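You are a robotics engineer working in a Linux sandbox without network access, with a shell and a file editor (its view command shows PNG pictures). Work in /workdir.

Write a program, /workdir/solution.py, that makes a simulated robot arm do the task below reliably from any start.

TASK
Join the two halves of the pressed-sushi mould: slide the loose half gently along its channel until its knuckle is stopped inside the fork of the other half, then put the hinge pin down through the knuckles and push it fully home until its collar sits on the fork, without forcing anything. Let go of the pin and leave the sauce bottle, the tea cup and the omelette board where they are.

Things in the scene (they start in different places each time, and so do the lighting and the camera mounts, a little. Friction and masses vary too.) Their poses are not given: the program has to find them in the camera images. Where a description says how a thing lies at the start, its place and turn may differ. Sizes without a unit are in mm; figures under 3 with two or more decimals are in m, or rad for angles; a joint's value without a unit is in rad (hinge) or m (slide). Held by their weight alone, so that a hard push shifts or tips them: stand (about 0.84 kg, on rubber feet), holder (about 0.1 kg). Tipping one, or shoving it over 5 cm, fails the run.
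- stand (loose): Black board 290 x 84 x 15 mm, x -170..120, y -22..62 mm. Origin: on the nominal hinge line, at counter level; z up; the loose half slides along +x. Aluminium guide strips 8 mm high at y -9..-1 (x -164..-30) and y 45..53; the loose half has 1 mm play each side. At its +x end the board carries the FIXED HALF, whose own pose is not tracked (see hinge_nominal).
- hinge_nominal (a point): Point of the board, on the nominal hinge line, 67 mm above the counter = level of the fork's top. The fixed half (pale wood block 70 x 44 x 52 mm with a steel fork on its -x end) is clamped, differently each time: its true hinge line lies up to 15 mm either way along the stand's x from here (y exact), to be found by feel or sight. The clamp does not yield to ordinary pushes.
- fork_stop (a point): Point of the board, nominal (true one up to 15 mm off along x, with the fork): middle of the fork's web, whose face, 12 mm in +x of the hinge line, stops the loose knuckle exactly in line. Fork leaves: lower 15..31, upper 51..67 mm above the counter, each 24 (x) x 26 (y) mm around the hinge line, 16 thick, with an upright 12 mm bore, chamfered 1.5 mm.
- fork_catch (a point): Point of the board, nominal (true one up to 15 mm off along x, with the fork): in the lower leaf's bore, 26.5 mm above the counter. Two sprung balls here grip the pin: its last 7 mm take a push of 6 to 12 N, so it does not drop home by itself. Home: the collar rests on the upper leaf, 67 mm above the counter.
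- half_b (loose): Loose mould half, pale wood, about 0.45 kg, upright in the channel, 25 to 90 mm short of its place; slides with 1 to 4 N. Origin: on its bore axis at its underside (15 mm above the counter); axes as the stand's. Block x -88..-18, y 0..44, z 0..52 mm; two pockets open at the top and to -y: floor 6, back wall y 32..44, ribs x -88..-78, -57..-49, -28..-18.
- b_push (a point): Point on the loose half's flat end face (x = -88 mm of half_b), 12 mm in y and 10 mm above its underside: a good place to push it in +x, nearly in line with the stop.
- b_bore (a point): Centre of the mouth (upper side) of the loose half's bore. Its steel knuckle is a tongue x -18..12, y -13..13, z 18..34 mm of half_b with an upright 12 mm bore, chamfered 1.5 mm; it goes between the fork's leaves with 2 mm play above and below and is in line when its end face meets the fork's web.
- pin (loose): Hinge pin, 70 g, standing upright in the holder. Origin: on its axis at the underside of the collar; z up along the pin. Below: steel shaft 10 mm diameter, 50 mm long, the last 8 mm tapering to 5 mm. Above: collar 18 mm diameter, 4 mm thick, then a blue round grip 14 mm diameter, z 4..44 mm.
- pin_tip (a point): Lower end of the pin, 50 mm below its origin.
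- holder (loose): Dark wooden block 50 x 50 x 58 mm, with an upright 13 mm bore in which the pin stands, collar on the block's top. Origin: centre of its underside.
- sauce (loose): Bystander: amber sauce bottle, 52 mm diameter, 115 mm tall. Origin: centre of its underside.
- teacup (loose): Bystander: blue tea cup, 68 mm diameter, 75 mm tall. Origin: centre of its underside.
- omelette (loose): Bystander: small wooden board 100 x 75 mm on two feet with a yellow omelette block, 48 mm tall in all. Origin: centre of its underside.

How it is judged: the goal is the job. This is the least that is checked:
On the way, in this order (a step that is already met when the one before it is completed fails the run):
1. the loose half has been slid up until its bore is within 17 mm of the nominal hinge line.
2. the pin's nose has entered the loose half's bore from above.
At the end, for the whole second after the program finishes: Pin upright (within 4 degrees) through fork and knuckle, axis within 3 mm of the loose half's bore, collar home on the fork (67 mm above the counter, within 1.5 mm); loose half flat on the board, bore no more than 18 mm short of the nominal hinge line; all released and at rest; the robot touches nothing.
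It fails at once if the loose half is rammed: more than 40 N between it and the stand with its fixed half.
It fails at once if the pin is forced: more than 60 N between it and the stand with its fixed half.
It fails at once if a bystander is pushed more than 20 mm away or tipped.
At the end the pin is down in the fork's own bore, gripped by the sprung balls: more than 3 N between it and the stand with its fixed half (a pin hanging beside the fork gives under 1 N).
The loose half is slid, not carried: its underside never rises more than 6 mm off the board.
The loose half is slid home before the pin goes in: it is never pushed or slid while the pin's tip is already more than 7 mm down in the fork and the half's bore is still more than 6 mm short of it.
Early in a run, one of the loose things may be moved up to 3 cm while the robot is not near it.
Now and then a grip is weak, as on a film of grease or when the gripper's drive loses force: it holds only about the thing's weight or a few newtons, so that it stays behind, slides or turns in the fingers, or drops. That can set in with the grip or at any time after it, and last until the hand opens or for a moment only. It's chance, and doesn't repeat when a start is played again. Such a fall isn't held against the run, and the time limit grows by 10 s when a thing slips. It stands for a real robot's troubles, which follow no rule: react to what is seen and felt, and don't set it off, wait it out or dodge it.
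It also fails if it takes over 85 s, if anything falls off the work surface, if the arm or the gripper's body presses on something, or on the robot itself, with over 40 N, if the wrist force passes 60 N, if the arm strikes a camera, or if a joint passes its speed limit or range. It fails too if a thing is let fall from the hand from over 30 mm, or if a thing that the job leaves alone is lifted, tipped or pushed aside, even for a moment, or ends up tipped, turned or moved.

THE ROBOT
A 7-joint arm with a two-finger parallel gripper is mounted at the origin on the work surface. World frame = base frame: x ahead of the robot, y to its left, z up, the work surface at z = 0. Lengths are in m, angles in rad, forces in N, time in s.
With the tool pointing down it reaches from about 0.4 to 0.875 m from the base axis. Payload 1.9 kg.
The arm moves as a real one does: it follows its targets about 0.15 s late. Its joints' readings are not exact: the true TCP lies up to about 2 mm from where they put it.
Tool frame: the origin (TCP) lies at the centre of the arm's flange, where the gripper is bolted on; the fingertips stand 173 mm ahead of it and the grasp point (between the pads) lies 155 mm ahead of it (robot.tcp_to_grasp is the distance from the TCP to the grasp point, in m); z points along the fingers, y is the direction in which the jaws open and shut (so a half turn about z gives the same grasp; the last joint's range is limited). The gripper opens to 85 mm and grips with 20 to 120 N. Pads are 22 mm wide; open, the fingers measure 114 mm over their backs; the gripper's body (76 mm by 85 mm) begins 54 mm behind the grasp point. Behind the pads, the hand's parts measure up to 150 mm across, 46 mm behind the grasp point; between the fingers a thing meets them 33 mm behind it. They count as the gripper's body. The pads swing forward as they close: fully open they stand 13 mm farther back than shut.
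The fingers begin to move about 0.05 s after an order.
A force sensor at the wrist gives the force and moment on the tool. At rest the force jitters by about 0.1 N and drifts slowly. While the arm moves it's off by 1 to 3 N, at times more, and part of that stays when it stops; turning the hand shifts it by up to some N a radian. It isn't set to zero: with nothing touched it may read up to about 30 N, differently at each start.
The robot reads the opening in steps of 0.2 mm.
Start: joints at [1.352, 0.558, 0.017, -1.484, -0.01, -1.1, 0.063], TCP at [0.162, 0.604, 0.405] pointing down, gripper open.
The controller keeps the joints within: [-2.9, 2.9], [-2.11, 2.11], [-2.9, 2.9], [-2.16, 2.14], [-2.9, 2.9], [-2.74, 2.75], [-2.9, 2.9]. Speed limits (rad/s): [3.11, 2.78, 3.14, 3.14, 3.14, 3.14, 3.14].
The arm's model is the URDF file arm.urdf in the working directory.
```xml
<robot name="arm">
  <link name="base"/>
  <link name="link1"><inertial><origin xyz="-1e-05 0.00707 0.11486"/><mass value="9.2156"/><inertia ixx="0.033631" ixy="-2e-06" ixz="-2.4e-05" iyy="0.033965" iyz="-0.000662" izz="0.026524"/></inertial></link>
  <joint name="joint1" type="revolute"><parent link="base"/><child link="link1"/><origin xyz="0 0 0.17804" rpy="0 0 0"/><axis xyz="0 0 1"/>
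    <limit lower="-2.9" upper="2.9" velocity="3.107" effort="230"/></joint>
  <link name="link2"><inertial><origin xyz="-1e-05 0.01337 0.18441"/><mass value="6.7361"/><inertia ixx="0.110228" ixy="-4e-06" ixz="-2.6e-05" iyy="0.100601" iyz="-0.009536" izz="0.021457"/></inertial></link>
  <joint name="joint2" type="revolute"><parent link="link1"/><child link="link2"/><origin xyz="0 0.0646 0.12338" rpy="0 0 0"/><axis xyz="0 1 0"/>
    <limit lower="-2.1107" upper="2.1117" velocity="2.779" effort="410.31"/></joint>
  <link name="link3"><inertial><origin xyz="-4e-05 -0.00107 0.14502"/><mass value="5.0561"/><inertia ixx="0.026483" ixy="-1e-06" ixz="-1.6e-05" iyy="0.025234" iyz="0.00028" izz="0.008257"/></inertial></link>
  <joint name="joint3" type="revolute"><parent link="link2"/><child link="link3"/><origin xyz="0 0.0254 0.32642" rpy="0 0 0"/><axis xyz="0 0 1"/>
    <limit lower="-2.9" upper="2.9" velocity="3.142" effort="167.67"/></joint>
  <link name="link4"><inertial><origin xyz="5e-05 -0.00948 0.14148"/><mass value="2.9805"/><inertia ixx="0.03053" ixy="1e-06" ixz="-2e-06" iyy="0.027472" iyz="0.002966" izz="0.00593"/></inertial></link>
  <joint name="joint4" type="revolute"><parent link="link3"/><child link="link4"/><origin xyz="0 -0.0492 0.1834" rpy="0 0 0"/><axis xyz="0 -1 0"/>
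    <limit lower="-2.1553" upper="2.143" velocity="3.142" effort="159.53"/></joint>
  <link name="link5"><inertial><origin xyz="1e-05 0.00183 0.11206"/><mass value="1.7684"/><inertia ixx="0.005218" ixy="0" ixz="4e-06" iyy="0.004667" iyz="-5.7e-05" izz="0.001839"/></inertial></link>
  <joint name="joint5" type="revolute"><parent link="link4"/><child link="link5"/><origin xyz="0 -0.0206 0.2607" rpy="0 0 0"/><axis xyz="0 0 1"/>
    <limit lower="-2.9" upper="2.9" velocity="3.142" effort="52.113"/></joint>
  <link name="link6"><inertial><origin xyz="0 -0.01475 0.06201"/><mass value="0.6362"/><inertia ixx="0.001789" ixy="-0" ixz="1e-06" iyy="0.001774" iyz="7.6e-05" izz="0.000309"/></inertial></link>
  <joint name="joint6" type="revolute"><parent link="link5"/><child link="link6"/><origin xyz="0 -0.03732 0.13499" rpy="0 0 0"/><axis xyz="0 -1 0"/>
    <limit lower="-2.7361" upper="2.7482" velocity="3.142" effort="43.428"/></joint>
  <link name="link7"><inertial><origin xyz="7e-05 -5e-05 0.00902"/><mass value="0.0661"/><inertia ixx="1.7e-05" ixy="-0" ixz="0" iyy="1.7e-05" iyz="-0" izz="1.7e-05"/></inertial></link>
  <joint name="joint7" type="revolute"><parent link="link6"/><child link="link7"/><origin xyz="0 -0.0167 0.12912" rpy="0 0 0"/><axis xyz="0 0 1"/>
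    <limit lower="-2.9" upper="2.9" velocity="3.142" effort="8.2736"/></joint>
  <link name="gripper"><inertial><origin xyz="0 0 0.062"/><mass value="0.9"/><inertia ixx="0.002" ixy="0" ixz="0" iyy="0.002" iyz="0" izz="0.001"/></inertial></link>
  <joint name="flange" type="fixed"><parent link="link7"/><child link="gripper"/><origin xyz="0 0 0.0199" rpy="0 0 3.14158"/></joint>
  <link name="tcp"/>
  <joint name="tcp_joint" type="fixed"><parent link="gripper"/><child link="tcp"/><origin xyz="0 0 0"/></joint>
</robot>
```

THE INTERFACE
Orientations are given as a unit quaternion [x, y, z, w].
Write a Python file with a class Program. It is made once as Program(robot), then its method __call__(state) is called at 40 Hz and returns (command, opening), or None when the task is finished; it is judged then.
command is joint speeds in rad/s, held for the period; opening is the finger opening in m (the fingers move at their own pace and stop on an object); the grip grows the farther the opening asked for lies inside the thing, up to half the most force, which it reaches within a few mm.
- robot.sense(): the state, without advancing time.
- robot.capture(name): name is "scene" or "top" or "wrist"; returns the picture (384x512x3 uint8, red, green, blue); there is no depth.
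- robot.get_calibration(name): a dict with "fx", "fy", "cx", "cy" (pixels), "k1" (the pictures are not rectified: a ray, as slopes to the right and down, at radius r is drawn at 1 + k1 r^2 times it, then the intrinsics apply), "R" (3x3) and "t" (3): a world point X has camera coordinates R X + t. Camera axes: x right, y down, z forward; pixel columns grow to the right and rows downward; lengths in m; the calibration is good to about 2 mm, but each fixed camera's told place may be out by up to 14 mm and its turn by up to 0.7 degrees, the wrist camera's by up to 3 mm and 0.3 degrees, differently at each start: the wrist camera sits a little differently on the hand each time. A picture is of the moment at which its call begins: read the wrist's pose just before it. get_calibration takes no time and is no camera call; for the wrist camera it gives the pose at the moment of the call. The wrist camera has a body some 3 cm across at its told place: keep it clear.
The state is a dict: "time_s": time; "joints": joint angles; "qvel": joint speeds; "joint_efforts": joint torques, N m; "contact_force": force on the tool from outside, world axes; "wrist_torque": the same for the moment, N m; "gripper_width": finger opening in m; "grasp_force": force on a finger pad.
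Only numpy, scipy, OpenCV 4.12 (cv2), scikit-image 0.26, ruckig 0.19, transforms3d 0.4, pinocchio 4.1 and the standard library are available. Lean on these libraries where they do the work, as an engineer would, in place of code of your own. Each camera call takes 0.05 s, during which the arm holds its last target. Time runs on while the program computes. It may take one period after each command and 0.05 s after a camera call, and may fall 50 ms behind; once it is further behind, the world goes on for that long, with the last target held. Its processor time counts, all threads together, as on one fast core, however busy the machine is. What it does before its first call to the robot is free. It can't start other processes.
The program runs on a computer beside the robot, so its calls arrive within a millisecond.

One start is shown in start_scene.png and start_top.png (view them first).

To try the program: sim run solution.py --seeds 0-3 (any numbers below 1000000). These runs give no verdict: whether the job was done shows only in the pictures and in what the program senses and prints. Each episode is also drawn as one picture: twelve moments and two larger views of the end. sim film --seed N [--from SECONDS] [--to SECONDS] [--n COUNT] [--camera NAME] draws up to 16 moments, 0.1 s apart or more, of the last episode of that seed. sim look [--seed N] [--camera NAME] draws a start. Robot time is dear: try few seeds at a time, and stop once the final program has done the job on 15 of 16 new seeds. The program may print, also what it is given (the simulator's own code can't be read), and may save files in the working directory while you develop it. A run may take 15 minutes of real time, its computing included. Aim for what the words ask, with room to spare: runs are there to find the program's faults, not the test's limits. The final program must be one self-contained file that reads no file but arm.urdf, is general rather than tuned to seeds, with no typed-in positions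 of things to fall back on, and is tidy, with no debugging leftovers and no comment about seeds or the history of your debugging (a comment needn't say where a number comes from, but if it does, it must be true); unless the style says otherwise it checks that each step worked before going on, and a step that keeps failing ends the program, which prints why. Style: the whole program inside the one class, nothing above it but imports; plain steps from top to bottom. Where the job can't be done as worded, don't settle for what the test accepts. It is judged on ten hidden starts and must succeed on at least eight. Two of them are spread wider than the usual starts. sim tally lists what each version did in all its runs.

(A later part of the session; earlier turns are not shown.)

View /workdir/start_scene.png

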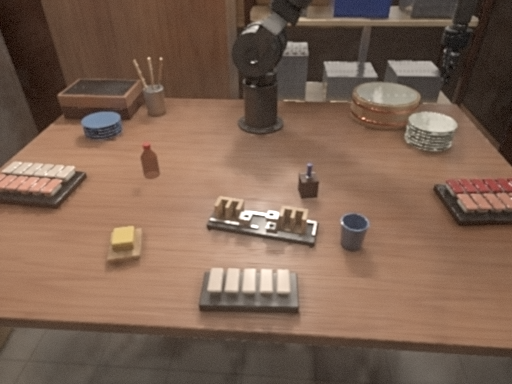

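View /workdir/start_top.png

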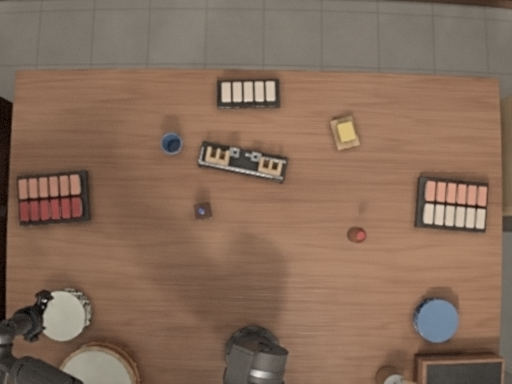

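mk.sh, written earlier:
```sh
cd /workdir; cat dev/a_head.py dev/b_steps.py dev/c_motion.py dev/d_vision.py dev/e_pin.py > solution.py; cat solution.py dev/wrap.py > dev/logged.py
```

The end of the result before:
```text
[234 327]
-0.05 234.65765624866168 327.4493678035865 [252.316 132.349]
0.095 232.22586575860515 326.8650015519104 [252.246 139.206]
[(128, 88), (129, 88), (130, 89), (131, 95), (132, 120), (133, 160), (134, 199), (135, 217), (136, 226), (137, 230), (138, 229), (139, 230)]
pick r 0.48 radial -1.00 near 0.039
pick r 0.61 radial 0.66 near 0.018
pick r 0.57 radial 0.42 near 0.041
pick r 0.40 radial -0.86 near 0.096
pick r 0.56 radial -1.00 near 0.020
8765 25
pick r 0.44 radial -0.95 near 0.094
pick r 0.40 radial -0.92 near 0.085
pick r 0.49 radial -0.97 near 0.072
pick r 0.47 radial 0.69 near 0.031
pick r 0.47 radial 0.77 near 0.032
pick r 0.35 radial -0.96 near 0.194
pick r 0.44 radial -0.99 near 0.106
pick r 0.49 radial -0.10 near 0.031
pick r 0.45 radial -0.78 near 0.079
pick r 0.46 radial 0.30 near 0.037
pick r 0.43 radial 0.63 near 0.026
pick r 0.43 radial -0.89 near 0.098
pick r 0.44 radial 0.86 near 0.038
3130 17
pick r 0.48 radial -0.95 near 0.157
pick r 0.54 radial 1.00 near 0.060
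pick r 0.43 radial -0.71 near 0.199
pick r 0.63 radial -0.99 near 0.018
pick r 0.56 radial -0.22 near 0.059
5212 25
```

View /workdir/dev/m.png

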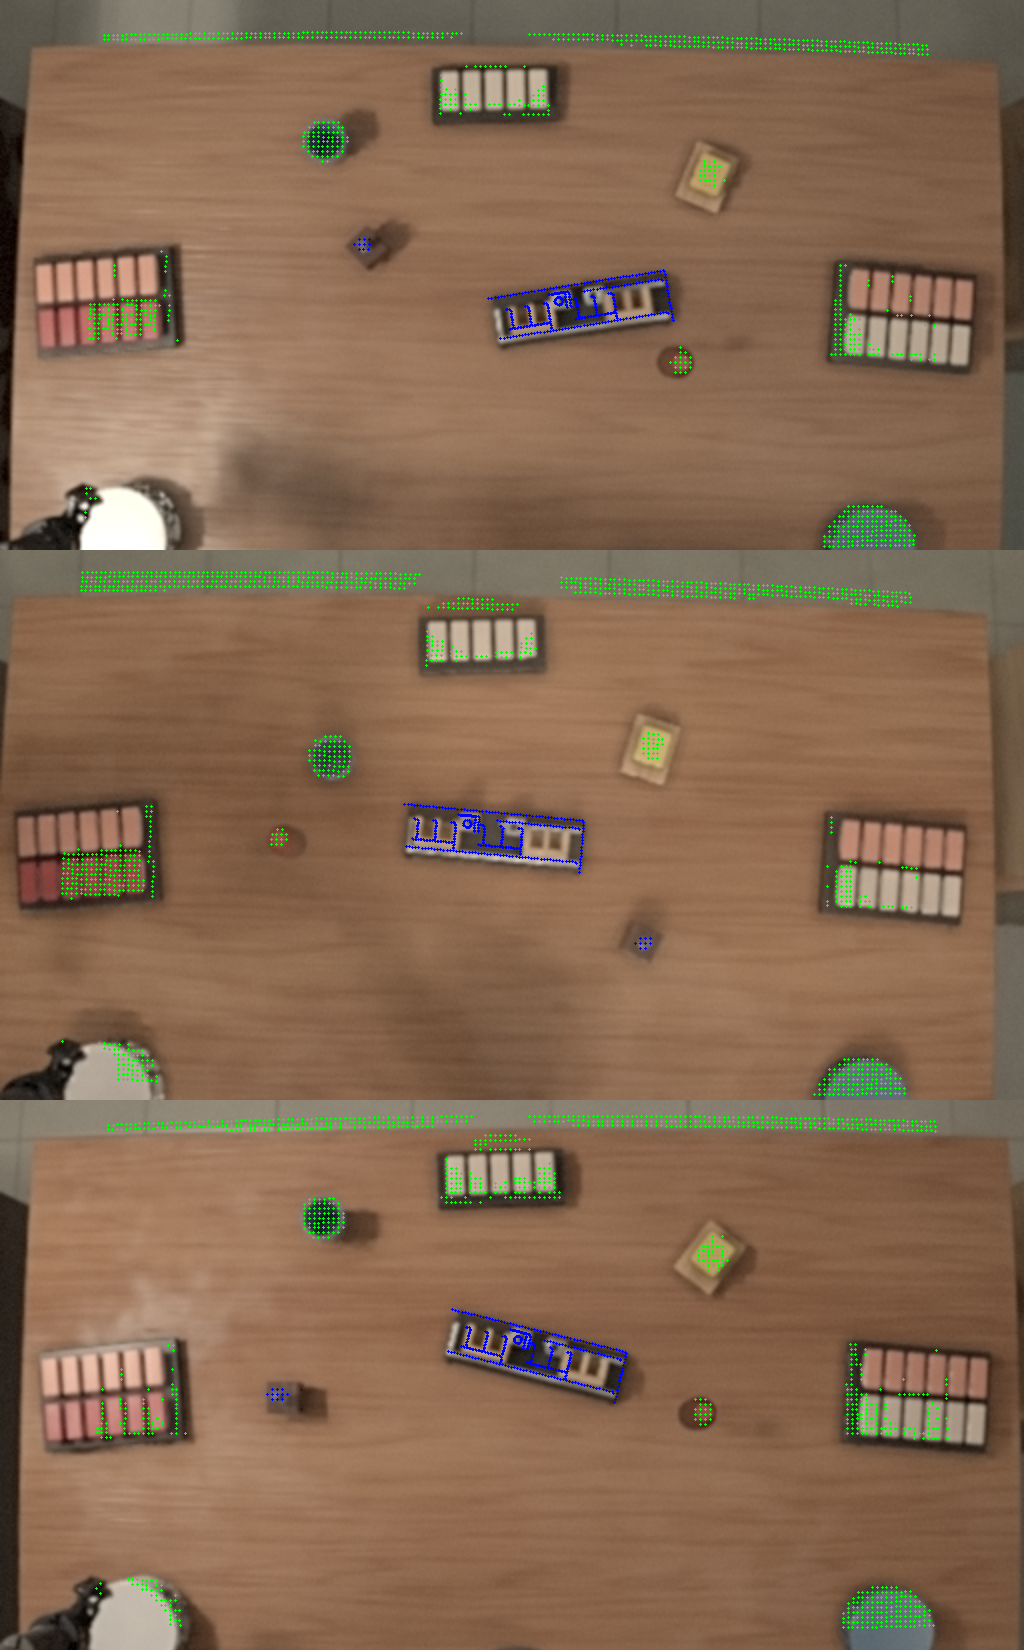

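```bash
cd /workdir; PYTHONPATH=dev python3 - <<'E'
from sub import sub
s=open('dev/e_pin.py').read()
a=s.index("        others = grid[");b=s.index("    def grip_outline")
s=s[:a]+'''        grid += self.overview_error
        local = (grid - self.on_part(self.BOARD, self.BOARD_MIDDLE)) @ self.turn(self.mould[2])
        known = ((abs(local[..., :2]) < [0.165, 0.062]).all(2)
                 | (np.linalg.norm(grid[..., :2] - self.holder, axis=2) < 0.055))
        others = grid[binary_dilation((np.linalg.norm(tint, axis=2) > 0.18) & ~known, iterations=2)]
        others[:, 2] = self.TALLEST
        holder = [[*point, self.HOLDER_TOP] for point in self.holder + 0.031 * self.CIRCLE]
        mould = [self.on_part(part, self.part_edges(part)[::3, :3]) for part in range(3)]
        return np.vstack([others[::2], holder, *mould])

'''+s[b:]
s=s.replace("the mould, and whatever else in the overview is not counter.","mould, holder, and whatever else differs from the counter.")
open('dev/e_pin.py','w').write(s)
sub('dev/a_head.py',"binary_closing, ","binary_closing, binary_dilation, ","(0, 20, 8, 13), (0, -20, 8, 13), (0, 22, -16, 16), (0, -22, -16, 16)","(0, 14, 8, 11), (0, -14, 8, 11), (0, 17, -16, 15), (0, -17, -16, 15)")
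sub('dev/b_steps.py',"(0.25, 0.33, 0.42, 0.5, 0.58)","np.linspace(0.08, 0.64, 9)")
E
sh dev/mk.sh; python3 dev/t5.py | tail -n +5;  (cat dev/logged.py dev/drop.py; echo "WHEN=0.6;LONG=0.4") > dev/dropped.py; sim run dev/dropped.py --seeds 8-10 | grep -v " fit True"
```

```text
pick r 0.57 radial 0.42 near 0.041
ins r 0.55 radial 0.87 near 0.060
8765 28
pick r 0.40 radial -0.92 near 0.056
pick r 0.42 radial 1.00 near 0.030
pick r 0.49 radial -0.97 near 0.046
pick r 0.35 radial -0.96 near 0.168
pick r 0.49 radial 0.40 near 0.034
pick r 0.46 radial 0.30 near 0.026
ins r 0.43 radial -0.89 near 0.070
ins r 0.47 radial -0.92 near 0.066
ins r 0.46 radial -0.99 near 0.075
pick r 0.49 radial 0.16 near 0.025
pick r 0.35 radial -0.05 near 0.069
ins r 0.43 radial -0.85 near 0.090
3130 18
ins r 0.43 radial -0.71 near 0.182
pick r 0.65 radial 0.59 near 0.057
pick r 0.63 radial -0.99 near 0.026
ins r 0.72 radial -0.14 near 0.070
5212 26
seed 8: ran (79.03 s, 2.06 s of it while the program computed)
  peaks (forces smoothed over 0.04 s; joint_speed as a share of its limit): {'wrist_N': 20.57, 'joint_speed': 0.65}
  printed:
    tag 778
    14.0-14.9 creep (0.0045, 0.004, 2.0) True z=54.1
    17.4-21.3 find_pin  (array([ 0.5759, -0.4108,  0.058 ]), array([0., 0., 1.])) z=170.6
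    21.3-26.3 pick_pin  True z=205.9
    28.4 SLIP None [242 321] 0.0
    26.3-28.4 insert_pin  False z=214.3
    The pin is not home yet; looking for it again.
    RAW [ 0.6999 -0.0792  0.0122] [ 0.3386  0.9364 -0.0922]
    28.4-32.7 find_pin  (array([ 0.6999, -0.0792,  0.009 ]), array([ 0.3396,  0.9392, -0.05  ])) z=170.5
    best [ 0.7088 -0.0548  0.0222  1.2238  0.6969] [70. 87. 58. 83. 25. 35. 41. 20. 21. 38. 53.]
    39.5 SLIP [-0.0023  0.0536] [214 282] 51.49926954614074
    32.7-42.0 pick_pin  False z=275.4
    The pin is not home yet; looking for it again.
    RAW [ 0.7    -0.0805  0.0121] [ 0.3532  0.9309 -0.0935]
    42.0-46.1 find_pin  (array([ 0.7   , -0.0805,  0.009 ]), array([ 0.3543,  0.9338, -0.05  ])) z=172.4
    best [ 0.7092 -0.0562  0.0225  1.2081  0.5835] [70. 88. 58. 84. 24. 39. 40. 31. 21. 54. 74.]
    46.1-54.3 pick_pin  True z=206.6
    best [ 0.5592  0.1392  0.0909  2.2678 -1.038 ] [  9.   9.  22.  18.  48.  25.  40.  84. 135. 107.  60.]
    57.0 SLIP [ 0.0011 -0.0475] [213 285] 58.641530871391296
    57.8 SLIP [ 0.0011 -0.0475] [213 285] 58.64677369594574
    60.1 SLIP [ 0.0014 -0.0393] [213 285] 58.90443742275238
    54.3-65.4 insert_pin  False z=155.8
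    The pin is not home yet; looking for it again.
    65.4-71.2 find_pin  (array([0.5496, 0.1504, 0.0787]), array([0., 0., 1.])) z=170.7
    72.5-76.4 creep (np.float64(0.02774787269109827), 0.006, 16.0, False) True z=130.2
    71.2-76.8 press_pin  True z=158.9
    The hinge is pinned.
seed 9: ran (41.03 s, 0.76 s of it while the program computed)
  peaks (forces smoothed over 0.04 s; joint_speed as a share of its limit): {'wrist_N': 6.29, 'joint_speed': 0.64}
  printed:
    tag 8765
    13.3-14.2 creep (0.0045, 0.004, 2.0) True z=54.0
    16.6-20.2 find_pin  (array([0.5989, 0.2312, 0.058 ]), array([ 0., -0.,  1.])) z=170.5
    24.0 SLIP [ 0.0033 -0.0118] [243 320] 58.58759880065918
    20.2-25.9 pick_pin  False z=156.8
    The pin is not home yet; looking for it again.
    25.9-28.6 find_pin  (array([0.6008, 0.2308, 0.058 ]), array([ 0., -0.,  1.])) z=170.2
    32.5 SLIP [ 0.0022 -0.0012] [243 320] 58.41729283332825
    28.6-33.6 pick_pin  True z=205.9
    33.6 SLIP [-0.0015 -0.183 ] [243 320] 58.47691833972931
    35.3 SLIP None [243 320] 0.0
    33.6-35.3 insert_pin  False z=212.7
    The pin is not home yet; looking for it again.
    RAW [ 0.5705 -0.0478  0.0118] [-0.1537 -0.9866 -0.0547]
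    35.3-39.4 find_pin  (array([ 0.5705, -0.0478,  0.009 ]), array([-0.1538, -0.9868, -0.05  ])) z=169.5
    Giving up: there is no room or reach to handle the pin as it lies
seed 10: ran (64.91 s, 1.48 s of it while the program computed)
  peaks (forces smoothed over 0.04 s; joint_speed as a share of its limit): {'wrist_N': 21.02, 'joint_speed': 0.64}
  printed:
    tag 8176
    14.1-14.9 creep (0.0045, 0.004, 2.0) True z=53.9
    17.4-21.0 find_pin  (array([0.4532, 0.3475, 0.058 ]), array([ 0., -0.,  1.])) z=169.8
    21.0-26.0 pick_pin  True z=205.5
    28.0 SLIP None [240 319] 0.0
    26.0-28.0 insert_pin  False z=214.7
    The pin is not home yet; looking for it again.
    RAW [0.5921 0.0511 0.0113] [ 0.3865 -0.9179 -0.0896]
    28.0-32.0 find_pin  (array([0.5921, 0.0511, 0.009 ]), array([ 0.3875, -0.9205, -0.05  ])) z=169.8
    best [ 0.6021  0.0271  0.0217 -1.1723  0.8104] [17. 44. 24. 50. 26. 31. 40. 80. 27. 70. 36.]
    32.0-40.3 pick_pin  True z=205.0
    best [ 0.528  -0.0803  0.0917 -2.8227 -0.8104] [  8.   8.  23.  25.  40.  52.  64. 121. 145. 133. 110.]
    48.9-50.8 creep (np.float64(0.011900000000000396), 0.005, 16.0, True) True z=91.9
    50.8 SLIP [ 0.0051 -0.1285] [219 279] 59.96493637561798
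    40.3-51.9 insert_pin  False z=155.7
    The pin is not home yet; looking for it again.
    51.9-57.9 find_pin  (array([ 0.5142, -0.0856,  0.0734]), array([ 0., -0.,  1.])) z=170.4
    59.3-62.2 creep (np.float64(0.02240028704488395), 0.006, 16.0, False) True z=130.2
    57.9-62.7 press_pin  True z=159.4
    The hinge is pinned.
seed 8 drawn, picture: /workdir/pics/film_18_8.png
seed 9 drawn, picture: /workdir/pics/film_18_9.png
seed 10 drawn, picture: /workdir/pics/film_18_10.png
3 run
```

```bash
cd /workdir; python3 dev/hand.py 778 8765 8176; python3 dev/t4.py 778 8765 8176; python3 dev/show.py 8765 33 60; python3 dev/tab.py 8765 22.8 24.2 6;python3 dev/tab.py 8765 31.3 34.2 8; python3 dev/tab.py 778 57.8 64.5 16
```

View /workdir/dev/m2.png

View /workdir/dev/m.png

```text
9 [242 321] 10 [243 321] 11 [243 321] 17 [214 282] 18 [214 278] 22 [213 285] 23 [216 286] 24 [214 285] 25 [212 288] 26 [212 288] 27 [213 288] 
9 [243 320] 10 [241 314] 14 [243 320] 15 [241 316] 16 [259 316] 
9 [240 319] 10 [241 318] 11 [242 319] 17 [219 279] 18 [224 279] 19 [222 277] 20 [219 280] 21 [219 279] 22 [220 279] 23 [218 288] 
22.80 c 300.0 -133.6 84.0 m 300.2 -132.7 84.7 F 0.0 0.0 0.0 g 12.5 58.6
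22.95 c 300.0 -133.6 84.0 m 300.2 -132.7 84.7 F -0.1 -0.1 -0.7 g 12.5 58.6
23.15 c 300.0 -133.6 87.7 m 300.2 -132.7 84.7 F -0.2 0.1 -0.6 g 12.5 58.6
23.30 c 300.0 -133.6 92.2 m 300.2 -132.6 84.7 F -0.7 -0.8 -4.8 g 12.5 58.6
23.45 c 300.0 -133.6 96.7 m 300.6 -131.7 88.3 F -0.4 0.0 -7.1 g 13.8 6.6
23.60 c 300.0 -133.6 101.2 m 299.3 -130.9 94.6 F -0.3 -0.1 -6.8 g 12.3 58.5
23.75 c 300.0 -133.6 105.7 m 298.3 -131.4 100.0 F 0.4 0.4 -7.5 g 12.3 58.5
23.90 c 300.0 -133.6 108.7 m 298.9 -133.6 105.4 F -0.1 0.2 -7.3 g 12.3 58.6
24.10 c 300.0 -133.6 107.5 m 299.4 -134.7 109.4 F -0.4 0.2 -7.2 g 12.3 58.6
31.30 c 299.2 -135.4 84.0 m 299.0 -134.5 84.4 F 0.0 0.0 0.0 g 12.5 58.5
31.55 c 299.2 -135.4 87.0 m 298.4 -134.6 84.3 F -1.1 -0.1 -5.4 g 13.8 2.8
31.75 c 299.2 -135.4 93.0 m 297.8 -134.9 85.2 F -0.9 -0.0 -5.9 g 13.8 2.5
31.95 c 299.2 -135.4 99.0 m 297.4 -133.5 92.4 F -1.5 -1.1 -5.8 g 12.5 58.4
32.15 c 299.2 -135.4 105.0 m 296.9 -133.0 99.2 F -0.9 -0.4 -6.7 g 12.5 58.4
32.35 c 299.2 -135.4 108.7 m 298.1 -135.6 106.3 F -1.1 0.0 -6.7 g 12.5 58.4
32.60 c 299.2 -135.4 116.2 m 298.4 -136.4 109.8 F -0.8 -0.2 -6.6 g 12.5 58.4
32.80 c 299.2 -135.4 128.2 m 298.2 -136.4 118.8 F -2.3 -2.0 -7.2 g 12.5 58.4
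33.00 c 299.2 -135.4 138.8 m 298.6 -136.4 131.6 F -1.5 -0.9 -5.3 g 12.5 58.4
33.20 c 299.2 -135.4 155.1 m 299.9 -135.9 141.0 F -2.6 -1.5 -7.2 g 12.5 58.4
33.40 c 299.2 -135.4 193.7 m 299.7 -135.1 162.0 F -0.8 0.6 -6.5 g 12.5 58.4
33.60 c 299.2 -135.4 210.0 m 300.9 -136.3 199.9 F -0.1 -0.0 -6.6 g 12.5 58.5
33.85 c 293.2 -134.5 210.0 m 300.8 -135.6 211.3 F -1.6 -0.2 -5.9 g 12.5 58.5
34.05 c 253.6 -127.3 210.2 m 293.0 -136.6 212.1 F 0.4 -1.0 -5.8 g 12.5 58.5
57.86 c -13.8 -8.0 165.8 m -13.7 -7.9 165.4 F 0.0 0.0 0.0 g 10.9 58.6
58.26 c -13.8 -8.0 149.2 m -13.4 -8.0 153.6 F -0.3 -0.1 -1.6 g 10.9 58.6
58.66 c -13.8 -8.0 145.9 m -13.5 -8.3 149.4 F 0.6 -0.1 -0.3 g 10.9 58.7
59.06 c -13.8 -8.0 141.1 m -13.4 -8.5 143.9 F 0.2 -0.4 -0.6 g 10.9 58.7
59.46 c -13.8 -8.0 136.3 m -13.3 -8.4 139.0 F -0.1 -0.4 0.4 g 10.9 58.7
59.86 c -13.8 -8.0 131.5 m -14.3 -8.3 134.3 F -0.5 -0.4 0.6 g 10.9 58.8
60.31 c -13.8 -8.0 125.9 m -14.3 -8.5 129.3 F -0.4 -0.9 -0.1 g 10.9 58.9
60.71 c -13.8 -8.0 119.5 m -14.1 -8.2 122.9 F -0.9 -1.9 -0.1 g 10.9 58.9
61.11 c -13.8 -8.0 113.1 m -13.9 -8.4 116.6 F -1.1 -1.3 0.3 g 10.9 58.9
61.51 c -13.8 -8.0 106.7 m -13.7 -8.4 110.2 F -1.3 -1.4 0.5 g 10.9 58.9
61.91 c -13.8 -8.0 100.3 m -14.2 -8.4 103.8 F -1.0 -0.8 0.1 g 10.9 59.0
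62.31 c -13.8 -8.0 98.3 m -14.1 -8.4 100.0 F -0.6 -1.1 0.2 g 10.9 58.9
62.71 c -13.8 -8.0 96.3 m -14.0 -8.4 98.0 F -0.5 -1.7 0.4 g 10.9 58.9
63.11 c -13.8 -8.0 94.3 m -13.9 -8.4 95.9 F -0.3 -2.2 0.8 g 10.9 58.9
63.51 c -13.8 -8.0 92.3 m -13.8 -8.3 93.9 F -0.8 -2.4 0.7 g 10.9 58.9
63.91 c -13.8 -8.1 90.3 m -14.0 -8.5 92.3 F -0.6 -2.9 4.8 g 10.9 59.1
64.31 c -13.8 -8.3 88.3 m -14.2 -8.6 90.7 F 0.3 -1.3 15.0 g 10.9 59.4
```

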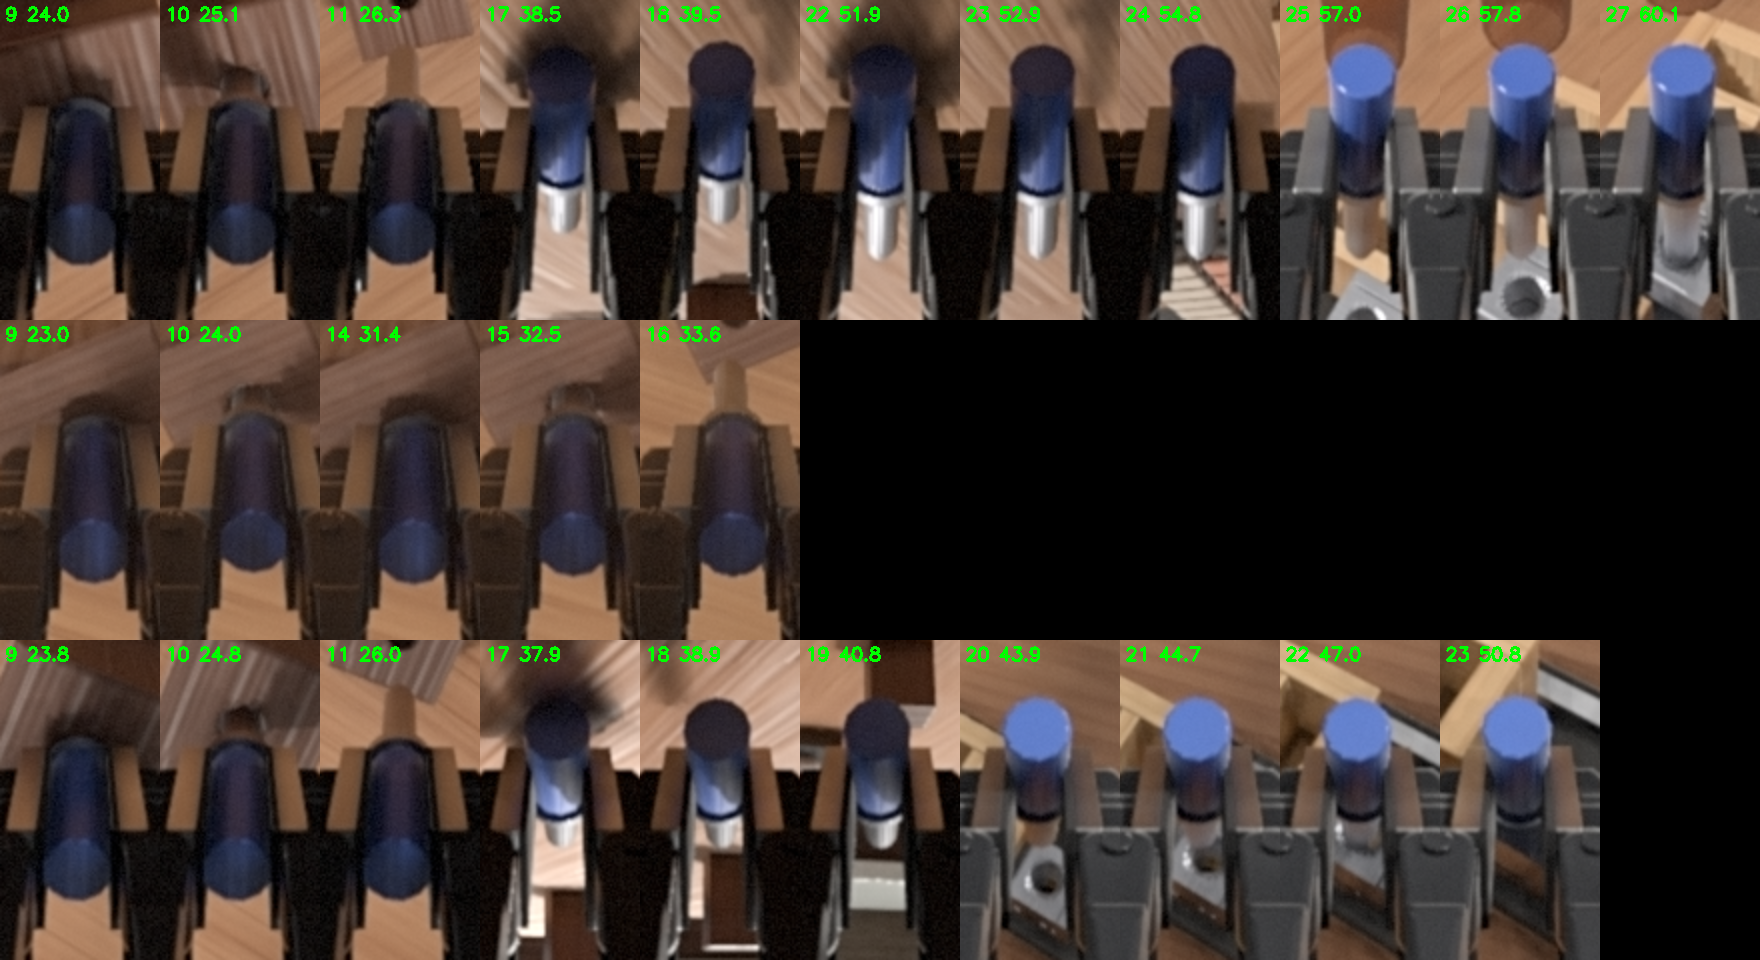

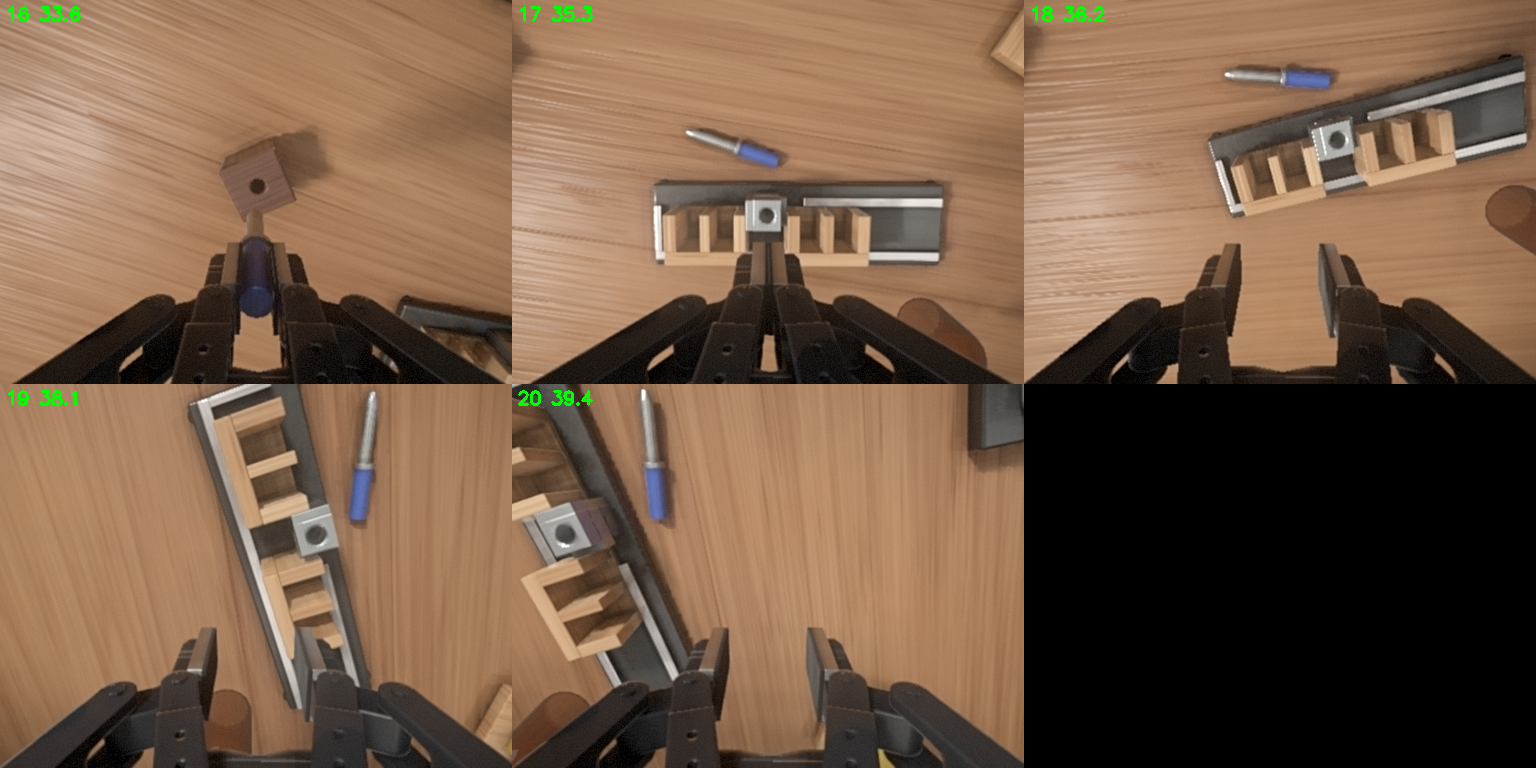

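```bash
cd /workdir; python3 dev/tab.py 778 37.4 40.6 6; PYTHONPATH=dev python3 - <<'E'
from sub import sub
s=open('dev/e_pin.py').read()
a=s.index("    def grip_rows");b=s.index("    def pin_in_hand")
s=s[:a]+'''    def grip_rows(self, view):
        """First and last picture row of the grip between the pads, or None if it is not there.

        The glossy grip mirrors its surroundings, so there is one pair for each of several levels
        of blueness; their spread shows how sure the reading is.
        """
        column = round(self.project(view, view["hand"].translation)[0])
        red, green, blue = view["image"][:, column - 7:column + 8].mean(1).T
        rows = []
        for level in (0.01, 0.03, 0.05, 0.08):
            runs, _ = label(binary_closing(blue - green > level * (blue + green + 40), np.ones(15)))
            indigo = np.bincount(runs, weights=(runs > 0) * (blue + red - 2 * green))
            if indigo.max() > 200:
                first, last = np.flatnonzero(runs == indigo.argmax())[[0, -1]]
                fading = np.diff((blue - red)[last - 4:last + 9])
                rows.append((first, last - 4 + fading.argmin()))
        return np.array(rows) if rows else None

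'''+s[b:]
a=s.index("        if abs(rows[1]")
s=s[:a]+'''        least = rows.min(0) - self.grasped_rows.max(0) - [3, 0]
        most = rows.max(0) - self.grasped_rows.min(0) + [3, 0]
        if least[1] <= 2 and most[1] >= -2:
            return np.zeros(2)

        def rows_for(slip):
            origin, axis = self.pin_in_hand(*slip)
            pixels = self.grip_pixels(view, view["hand"].act(origin), view["hand"].rotation @ axis)
            return np.array([pixels[:, 1].min(), pixels[:, 1].max()])

        def misses(slip):
            change = rows_for(slip) - rows_for((0, 0))
            return np.r_[(change - np.clip(change, least, most)) * [0.5, 1], slip / spread]

        spread = np.array([0.02, 0.05])
        return least_squares(misses, np.zeros(2), x_scale=spread).x
'''
open('dev/e_pin.py','w').write(s)
sub('dev/b_steps.py',"        print('RAW', origin, axis)\n","","np.linspace(0.08, 0.64, 9)","np.linspace(0.15, 0.64, 8)",
"0.1 * abs(yaw - self.pose[3]))","0.1 * abs(yaw - self.pose[3])\n                                 + 0.3 * (tilt > 0))",
"abs(slip[0]) > 0.003","abs(slip[0]) > 0.004","height - 0.004, 0.005","height - 0.005, 0.005","for _ in range(5):","for _ in range(6):",
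'''            blocked = yield from self.lower(pose[2] + 0.008, 0.03, 6)
            if not blocked and (yield from self.lower(pose[2], 0.008, 4)):
                yield from self.move(self.above(self.pose, self.pose[2] + 0.002))
''','''            self.opening = 0.026
            blocked = yield from self.lower(pose[2] + 0.006, 0.03, 6)
            if not blocked:         # on to the counter, to get as much pad as possible round the pin
                yield from self.lower(pose[2] - 0.004, 0.006, 2.5)
''')
E
sh dev/mk.sh; cat > dev/t4.py <<'E'
import pickle,sys,time,numpy as np,cv2,pinocchio
exec(open('solution.py').read())
for tag in sys.argv[1:]:
    D=pickle.load(open(f'dev/run_{tag}.pkl','rb'));L=np.array(D['log'])
    P=Program.__new__(Program);P.mount_error=D['mount'];P.holding=lambda:True;P.grasped=(np.array([0,0,.0265]),np.array([0,0,-1.]));prev=-9
    for i,v in enumerate(D['views']):
        r=L[np.argmin(abs(L[:,0]-v['time']))]
        if .008<r[12]<.0145 and r[13]>1:
            w=dict(v,hand=pinocchio.SE3(v['hand']),image=v['image'].astype(np.float32));P.picture=lambda:w
            if i!=prev+1: P.grasped_rows=P.grip_rows(w);print('|',end='')
            prev=i;print(i,np.round(P.measure_slip()*[1000,57.3],1),end=' ')
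    print()
E
python3 dev/t4.py 778 8765 8176 6053 3130 9552 5212 9694 6297
```

```text
37.41 c -230.7 -121.8 24.6 m -231.5 -123.5 27.0 F 0.0 0.0 0.0 g 35.9 0.0
37.56 c -230.7 -121.8 23.4 m -231.5 -123.7 25.9 F 0.0 0.4 0.5 g 35.9 0.0
37.71 c -230.7 -121.8 22.2 m -231.5 -123.8 24.9 F 0.0 -0.8 0.1 g 35.9 0.0
37.86 c -230.7 -121.8 22.2 m -232.4 -121.5 23.3 F -0.5 -0.1 0.4 g 35.9 0.0
38.01 c -230.7 -121.8 22.2 m -232.7 -120.7 22.9 F 0.1 0.1 0.3 g 35.9 0.0
38.16 c -230.7 -121.8 22.2 m -232.8 -120.5 22.8 F 0.0 -0.1 0.2 g 26.3 0.0
38.31 c -230.7 -121.8 22.2 m -232.9 -120.4 22.8 F 0.1 -0.3 4.0 g 10.9 58.9
38.46 c -230.7 -121.8 22.2 m -232.0 -120.6 22.8 F -0.9 0.3 3.5 g 10.9 58.8
38.66 c -230.7 -121.8 26.7 m -231.2 -120.8 22.8 F -0.8 0.1 3.8 g 10.9 58.8
38.81 c -230.7 -121.8 31.2 m -231.1 -120.9 22.9 F -0.8 0.3 2.4 g 10.9 58.7
38.96 c -230.7 -121.8 35.7 m -230.4 -120.1 26.8 F -0.1 0.1 0.4 g 10.9 58.6
39.11 c -230.7 -121.8 40.2 m -229.6 -120.7 33.2 F 0.5 -0.7 -0.7 g 10.9 58.6
39.26 c -230.7 -121.8 44.7 m -230.2 -121.2 39.2 F -0.4 0.4 -0.5 g 10.9 58.6
39.41 c -230.7 -121.8 46.9 m -230.4 -121.5 44.1 F -0.6 0.3 0.0 g 10.9 58.6
39.61 c -230.7 -121.8 51.4 m -231.1 -121.9 48.0 F 0.0 -0.0 0.2 g 0.2 0.0
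39.76 c -230.7 -121.8 60.4 m -231.2 -121.8 51.4 F -0.3 0.4 0.4 g 0.0 0.0
39.91 c -230.7 -121.8 69.4 m -231.0 -122.7 60.8 F 0.8 0.4 -1.3 g 0.0 0.0
40.06 c -230.7 -121.8 77.0 m -230.9 -123.4 70.4 F -0.6 -1.4 -0.3 g 0.0 0.0
40.21 c -230.7 -121.8 84.7 m -231.3 -122.3 77.6 F -0.6 -0.0 0.9 g 0.0 0.0
40.36 c -230.7 -121.8 112.8 m -231.3 -121.4 85.1 F 0.8 0.0 -1.5 g 0.0 0.0
40.51 c -230.7 -121.8 154.1 m -231.2 -119.8 109.7 F -1.2 0.0 0.3 g 0.0 0.0
|9 [0. 0.] 10 [0. 0.] 11 [0. 0.] |17 [0. 0.] 18 [ 2.2 -0. ] |22 [0. 0.] 23 [0. 0.] 24 [0. 0.] 25 [0. 0.] 26 [0. 0.] 27 [-1.6  0. ] 
|9 [0. 0.] 10 [ 3.4 -0. ] |14 [0. 0.] 15 [ 2.2 -0. ] 16 [ 2.2 -0. ] 
|9 [0. 0.] 10 [0. 0.] 11 [0. 0.] |17 [0. 0.] 18 [0. 0.] 19 [0. 0.] 20 [0. 0.] 21 [0. 0.] 22 [0. 0.] 23 [0. 0.] 
|9 [0. 0.] 10 [0. 0.] 11 [0. 0.] 12 [0. 0.] 13 [0. 0.] 14 [0. 0.] 15 [0. 0.] 
|9 [0. 0.] 10 [ 1.6 -0. ] |14 [0. 0.] 15 [0. 0.] 16 [0. 0.] 17 [0. 0.] 18 [0. 0.] 19 [0. 0.] 20 [0. 0.] 
|9 [0. 0.] 10 [0. 0.] 11 [0. 0.] 12 [0. 0.] 13 [0. 0.] 14 [0. 0.] 15 [0. 0.] 
|9 [0. 0.] 10 [22. -0.] |14 [0. 0.] 15 [0. 0.] 16 [0. 0.] 17 [0. 0.] 18 [0. 0.] 19 [0. 0.] 20 [0. 0.] 
|9 [0. 0.] 10 [0. 0.] 11 [0. 0.] 12 [0. 0.] 13 [0. 0.] 14 [0. 0.] 15 [0. 0.] 
|9 [0. 0.] 10 [0. 0.] |14 [0. 0.] 15 [0. 0.] 16 [0. 0.] 17 [0. 0.] 18 [0. 0.] 19 [0. 0.] 20 [0. 0.]
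```

```bash
cd /workdir; PYTHONPATH=dev python3 - <<'E'
from sub import sub
sub('dev/b_steps.py',"            self.opening = 0.0\n","            self.opening = 0.0 if standing else 0.0115  # pad corners squeeze a pin out at full force\n",
'self.state["grasp_force"] < 15','self.state["grasp_force"] < 0.5 * squeeze',"        height = self.pose[2]\n","        height, squeeze = self.pose[2], self.state[\"grasp_force\"]\n")
sub('dev/b_steps.py','< 0.5 * squeeze','< max(0.3 * squeeze, 8)')
sub('dev/c_motion.py','self.opening == 0 and','self.state["grasp_force"] > 0.3 and')
E
sh dev/mk.sh; (cat dev/logged.py dev/drop.py; echo "WHEN=0.35;LONG=0.4") > dev/dropped.py; sim run dev/dropped.py --seeds 11-13 | grep -v " fit True"
```

```text
seed 11: ran (65.85 s, 1.48 s of it while the program computed)
  peaks (forces smoothed over 0.04 s; joint_speed as a share of its limit): {'wrist_N': 24.66, 'joint_speed': 0.64}
  printed:
    tag 2463
    12.2-13.2 creep (0.0045, 0.004, 2.0) True z=54.3
    15.6-19.3 find_pin  (array([0.372 , 0.3741, 0.058 ]), array([0., 0., 1.])) z=170.3
    19.3-24.3 pick_pin  True z=204.8
    26.3 SLIP None [[246 324]
     [248 324]
     [248 324]
     [249 320]] 0.0
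    24.3-26.3 insert_pin  False z=215.3
    The pin is not home yet; looking for it again.
    26.3-31.1 find_pin  (array([0.4734, 0.2605, 0.009 ]), array([ 0.6647, -0.7454, -0.05  ])) z=170.1
    best [ 0.4906  0.2411  0.0217 -0.8426  0.8104] [131. 131. 129. 139.  31.  31.  40.  78.  27.  86.  87.]
    38.9 SLIP [0. 0.] [[232 287]
     [232 287]
     [232 287]
     [234 287]] 36.58852815628052
    31.1-40.3 pick_pin  True z=205.0
    best [ 0.5388 -0.0556  0.0925 -2.6368 -0.8107] [  9.   9.  22.  25.  36.  51.  61. 109. 145. 128. 108.]
    40.8 SLIP [0. 0.] [[232 287]
     [232 287]
     [232 287]
     [234 287]] 36.595632433891296
    43.8 SLIP [0. 0.] [[232 287]
     [232 287]
     [232 287]
     [234 287]] 28.01247149705887
    44.6 SLIP [0. 0.] [[232 287]
     [232 287]
     [232 287]
     [234 287]] 28.017524778842926
    46.9 SLIP [0. 0.] [[232 287]
     [232 287]
     [232 287]
     [234 287]] 27.988402247428894
    40.3-52.5 insert_pin  False z=154.4
    The pin is not home yet; looking for it again.
    52.5-58.4 find_pin  (array([ 0.53  , -0.0608,  0.0762]), array([0., 0., 1.])) z=170.1
    59.7-63.2 creep (np.float64(0.02522968064785225), 0.006, 16.0, False) True z=130.3
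    58.4-63.6 press_pin  True z=159.5
    The hinge is pinned.
seed 12: ran (55.88 s, 1.45 s of it while the program computed)
  peaks (forces smoothed over 0.04 s; joint_speed as a share of its limit): {'wrist_N': 19.76, 'joint_speed': 0.64}
  printed:
    tag 5217
    13.5-14.2 creep (0.0045, 0.004, 2.0) True z=54.0
    16.7-21.7 find_pin  (array([0.5095, 0.39  , 0.058 ]), array([-0.,  0.,  1.])) z=170.4
    21.7-26.7 pick_pin  True z=205.9
    28.3 SLIP None [[239 319]
     [241 319]
     [242 319]
     [243 319]] 0.0
    26.7-28.3 insert_pin  False z=214.4
    The pin is not home yet; looking for it again.
    28.3-32.8 find_pin  (array([0.5606, 0.2309, 0.009 ]), array([ 0.2903, -0.9556, -0.05  ])) z=172.2
    best [ 0.5682  0.2061  0.0217  1.8657 -0.8104] [ 63.  38.  71.  42.  31.  31.  40.  80. 113. 123. 117.]
    40.3 SLIP [0. 0.] [[233 332]
     [234 332]
     [235 332]
     [235 332]] 36.66894793510437
    32.8-41.8 pick_pin  True z=205.0
    best [0.4774 0.1486 0.0922 0.5932 0.8084] [  9.   9.  24.  22.  51.  35.  61. 109.  98. 135. 110.]
    42.2 SLIP [0. 0.] [[233 332]
     [234 332]
     [235 332]
     [235 332]] 36.67534053325653
    45.2 SLIP [0. 0.] [[233 332]
     [234 332]
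     [235 332]
     [235 332]] 36.6507625579834
    46.0 SLIP [0. 0.] [[233 332]
     [234 332]
     [235 332]
     [235 332]] 36.658528447151184
    48.3 SLIP [0. 0.] [[233 332]
     [234 332]
     [235 332]
     [235 332]] 36.69348120689392
    50.2-52.1 creep (np.float64(0.012900000000000397), 0.005, 16.0, True) True z=92.3
    52.1 SLIP [0. 0.] [[233 332]
     [234 332]
     [235 332]
     [235 332]] 38.26812744140625
    41.8-53.2 insert_pin  True z=156.5
    The hinge is pinned.
seed 13: ran (78.9 s, 1.95 s of it while the program computed)
  peaks (forces smoothed over 0.04 s; joint_speed as a share of its limit): {'wrist_N': 25.33, 'joint_speed': 0.64}
  printed:
    tag 9890
    12.0-12.8 creep (0.0045, 0.004, 2.0) True z=54.1
    15.3-20.6 find_pin  (array([0.3539, 0.4216, 0.058 ]), array([ 0., -0.,  1.])) z=170.8
    24.4 SLIP [0. 0.] [[242 321]
     [243 321]
     [244 321]
     [244 321]] 13.927386403083801
    20.6-26.5 pick_pin  False z=151.5
    The pin is not home yet; looking for it again.
    26.5-29.2 find_pin  (array([0.3539, 0.4231, 0.058 ]), array([ 0., -0.,  1.])) z=169.9
    29.2-34.2 pick_pin  True z=205.6
    35.9 SLIP None [[242 321]
     [243 321]
     [244 321]
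     [245 321]] 0.0
    34.2-35.9 insert_pin  False z=214.6
    The pin is not home yet; looking for it again.
    35.9-39.9 find_pin  (array([0.475, 0.304, 0.009]), array([-0.7428, -0.6676, -0.05  ])) z=170.2
    best [ 0.4556  0.2867  0.0225  0.7321 -0.5835] [ 14.  32.  10.  28.   6.  39.  21.  57. 101. 113. 149.]
    46.8-47.1 creep (0.025, 0.03, 20) True z=21.4
    47.3 SLIP [0. 0.] [[230 325]
     [231 325]
     [231 325]
     [232 325]] 36.4124196767807
    39.9-48.9 pick_pin  False z=154.4
    The pin is not home yet; looking for it again.
    48.9-53.7 find_pin  (array([0.4754, 0.3022, 0.009 ]), array([-0.7425, -0.668 , -0.05  ])) z=169.9
    best [ 0.456   0.2848  0.0225  0.7327 -0.5835] [ 12.  30.   9.  26.   4.  39.  19.  57. 100. 113. 148.]
    58.1-59.6 creep (np.float64(0.010249999999999964), 0.006, 2.5, False) True z=21.8
    61.4 SLIP [0. 0.] [[229 324]
     [230 324]
     [230 324]
     [231 324]] 34.71369802951813
    53.7-62.8 pick_pin  True z=205.6
    best [0.4977 0.1201 0.0929 0.1233 1.0366] [ 11.  11.  24.  22.  48.  44.  62. 119.  66. 103.  58.]
    63.2 SLIP [0. 0.] [[229 324]
     [230 324]
     [230 324]
     [231 324]] 34.68793272972107
    68.0 SLIP [0. 0.] [[229 324]
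     [230 324]
     [230 324]
     [231 324]] 34.670711159706116
    68.8 SLIP [0. 0.] [[229 324]
     [230 324]
     [230 324]
     [231 324]] 34.676045179367065
    71.1 SLIP [0. 0.] [[229 324]
     [230 324]
     [230 324]
     [231 324]] 34.70368981361389
    73.0-74.9 creep (np.float64(0.012900000000000342), 0.005, 16.0, True) True z=93.6
    74.9 SLIP [0. 0.] [[229 324]
     [230 324]
     [230 324]
     [231 324]] 35.586774945259094
    62.8-76.0 insert_pin  True z=158.0
    The hinge is pinned.
seed 11 drawn, picture: /workdir/pics/film_21_11.png
seed 12 drawn, picture: /workdir/pics/film_21_12.png
seed 13 drawn, picture: /workdir/pics/film_21_13.png
3 run
```

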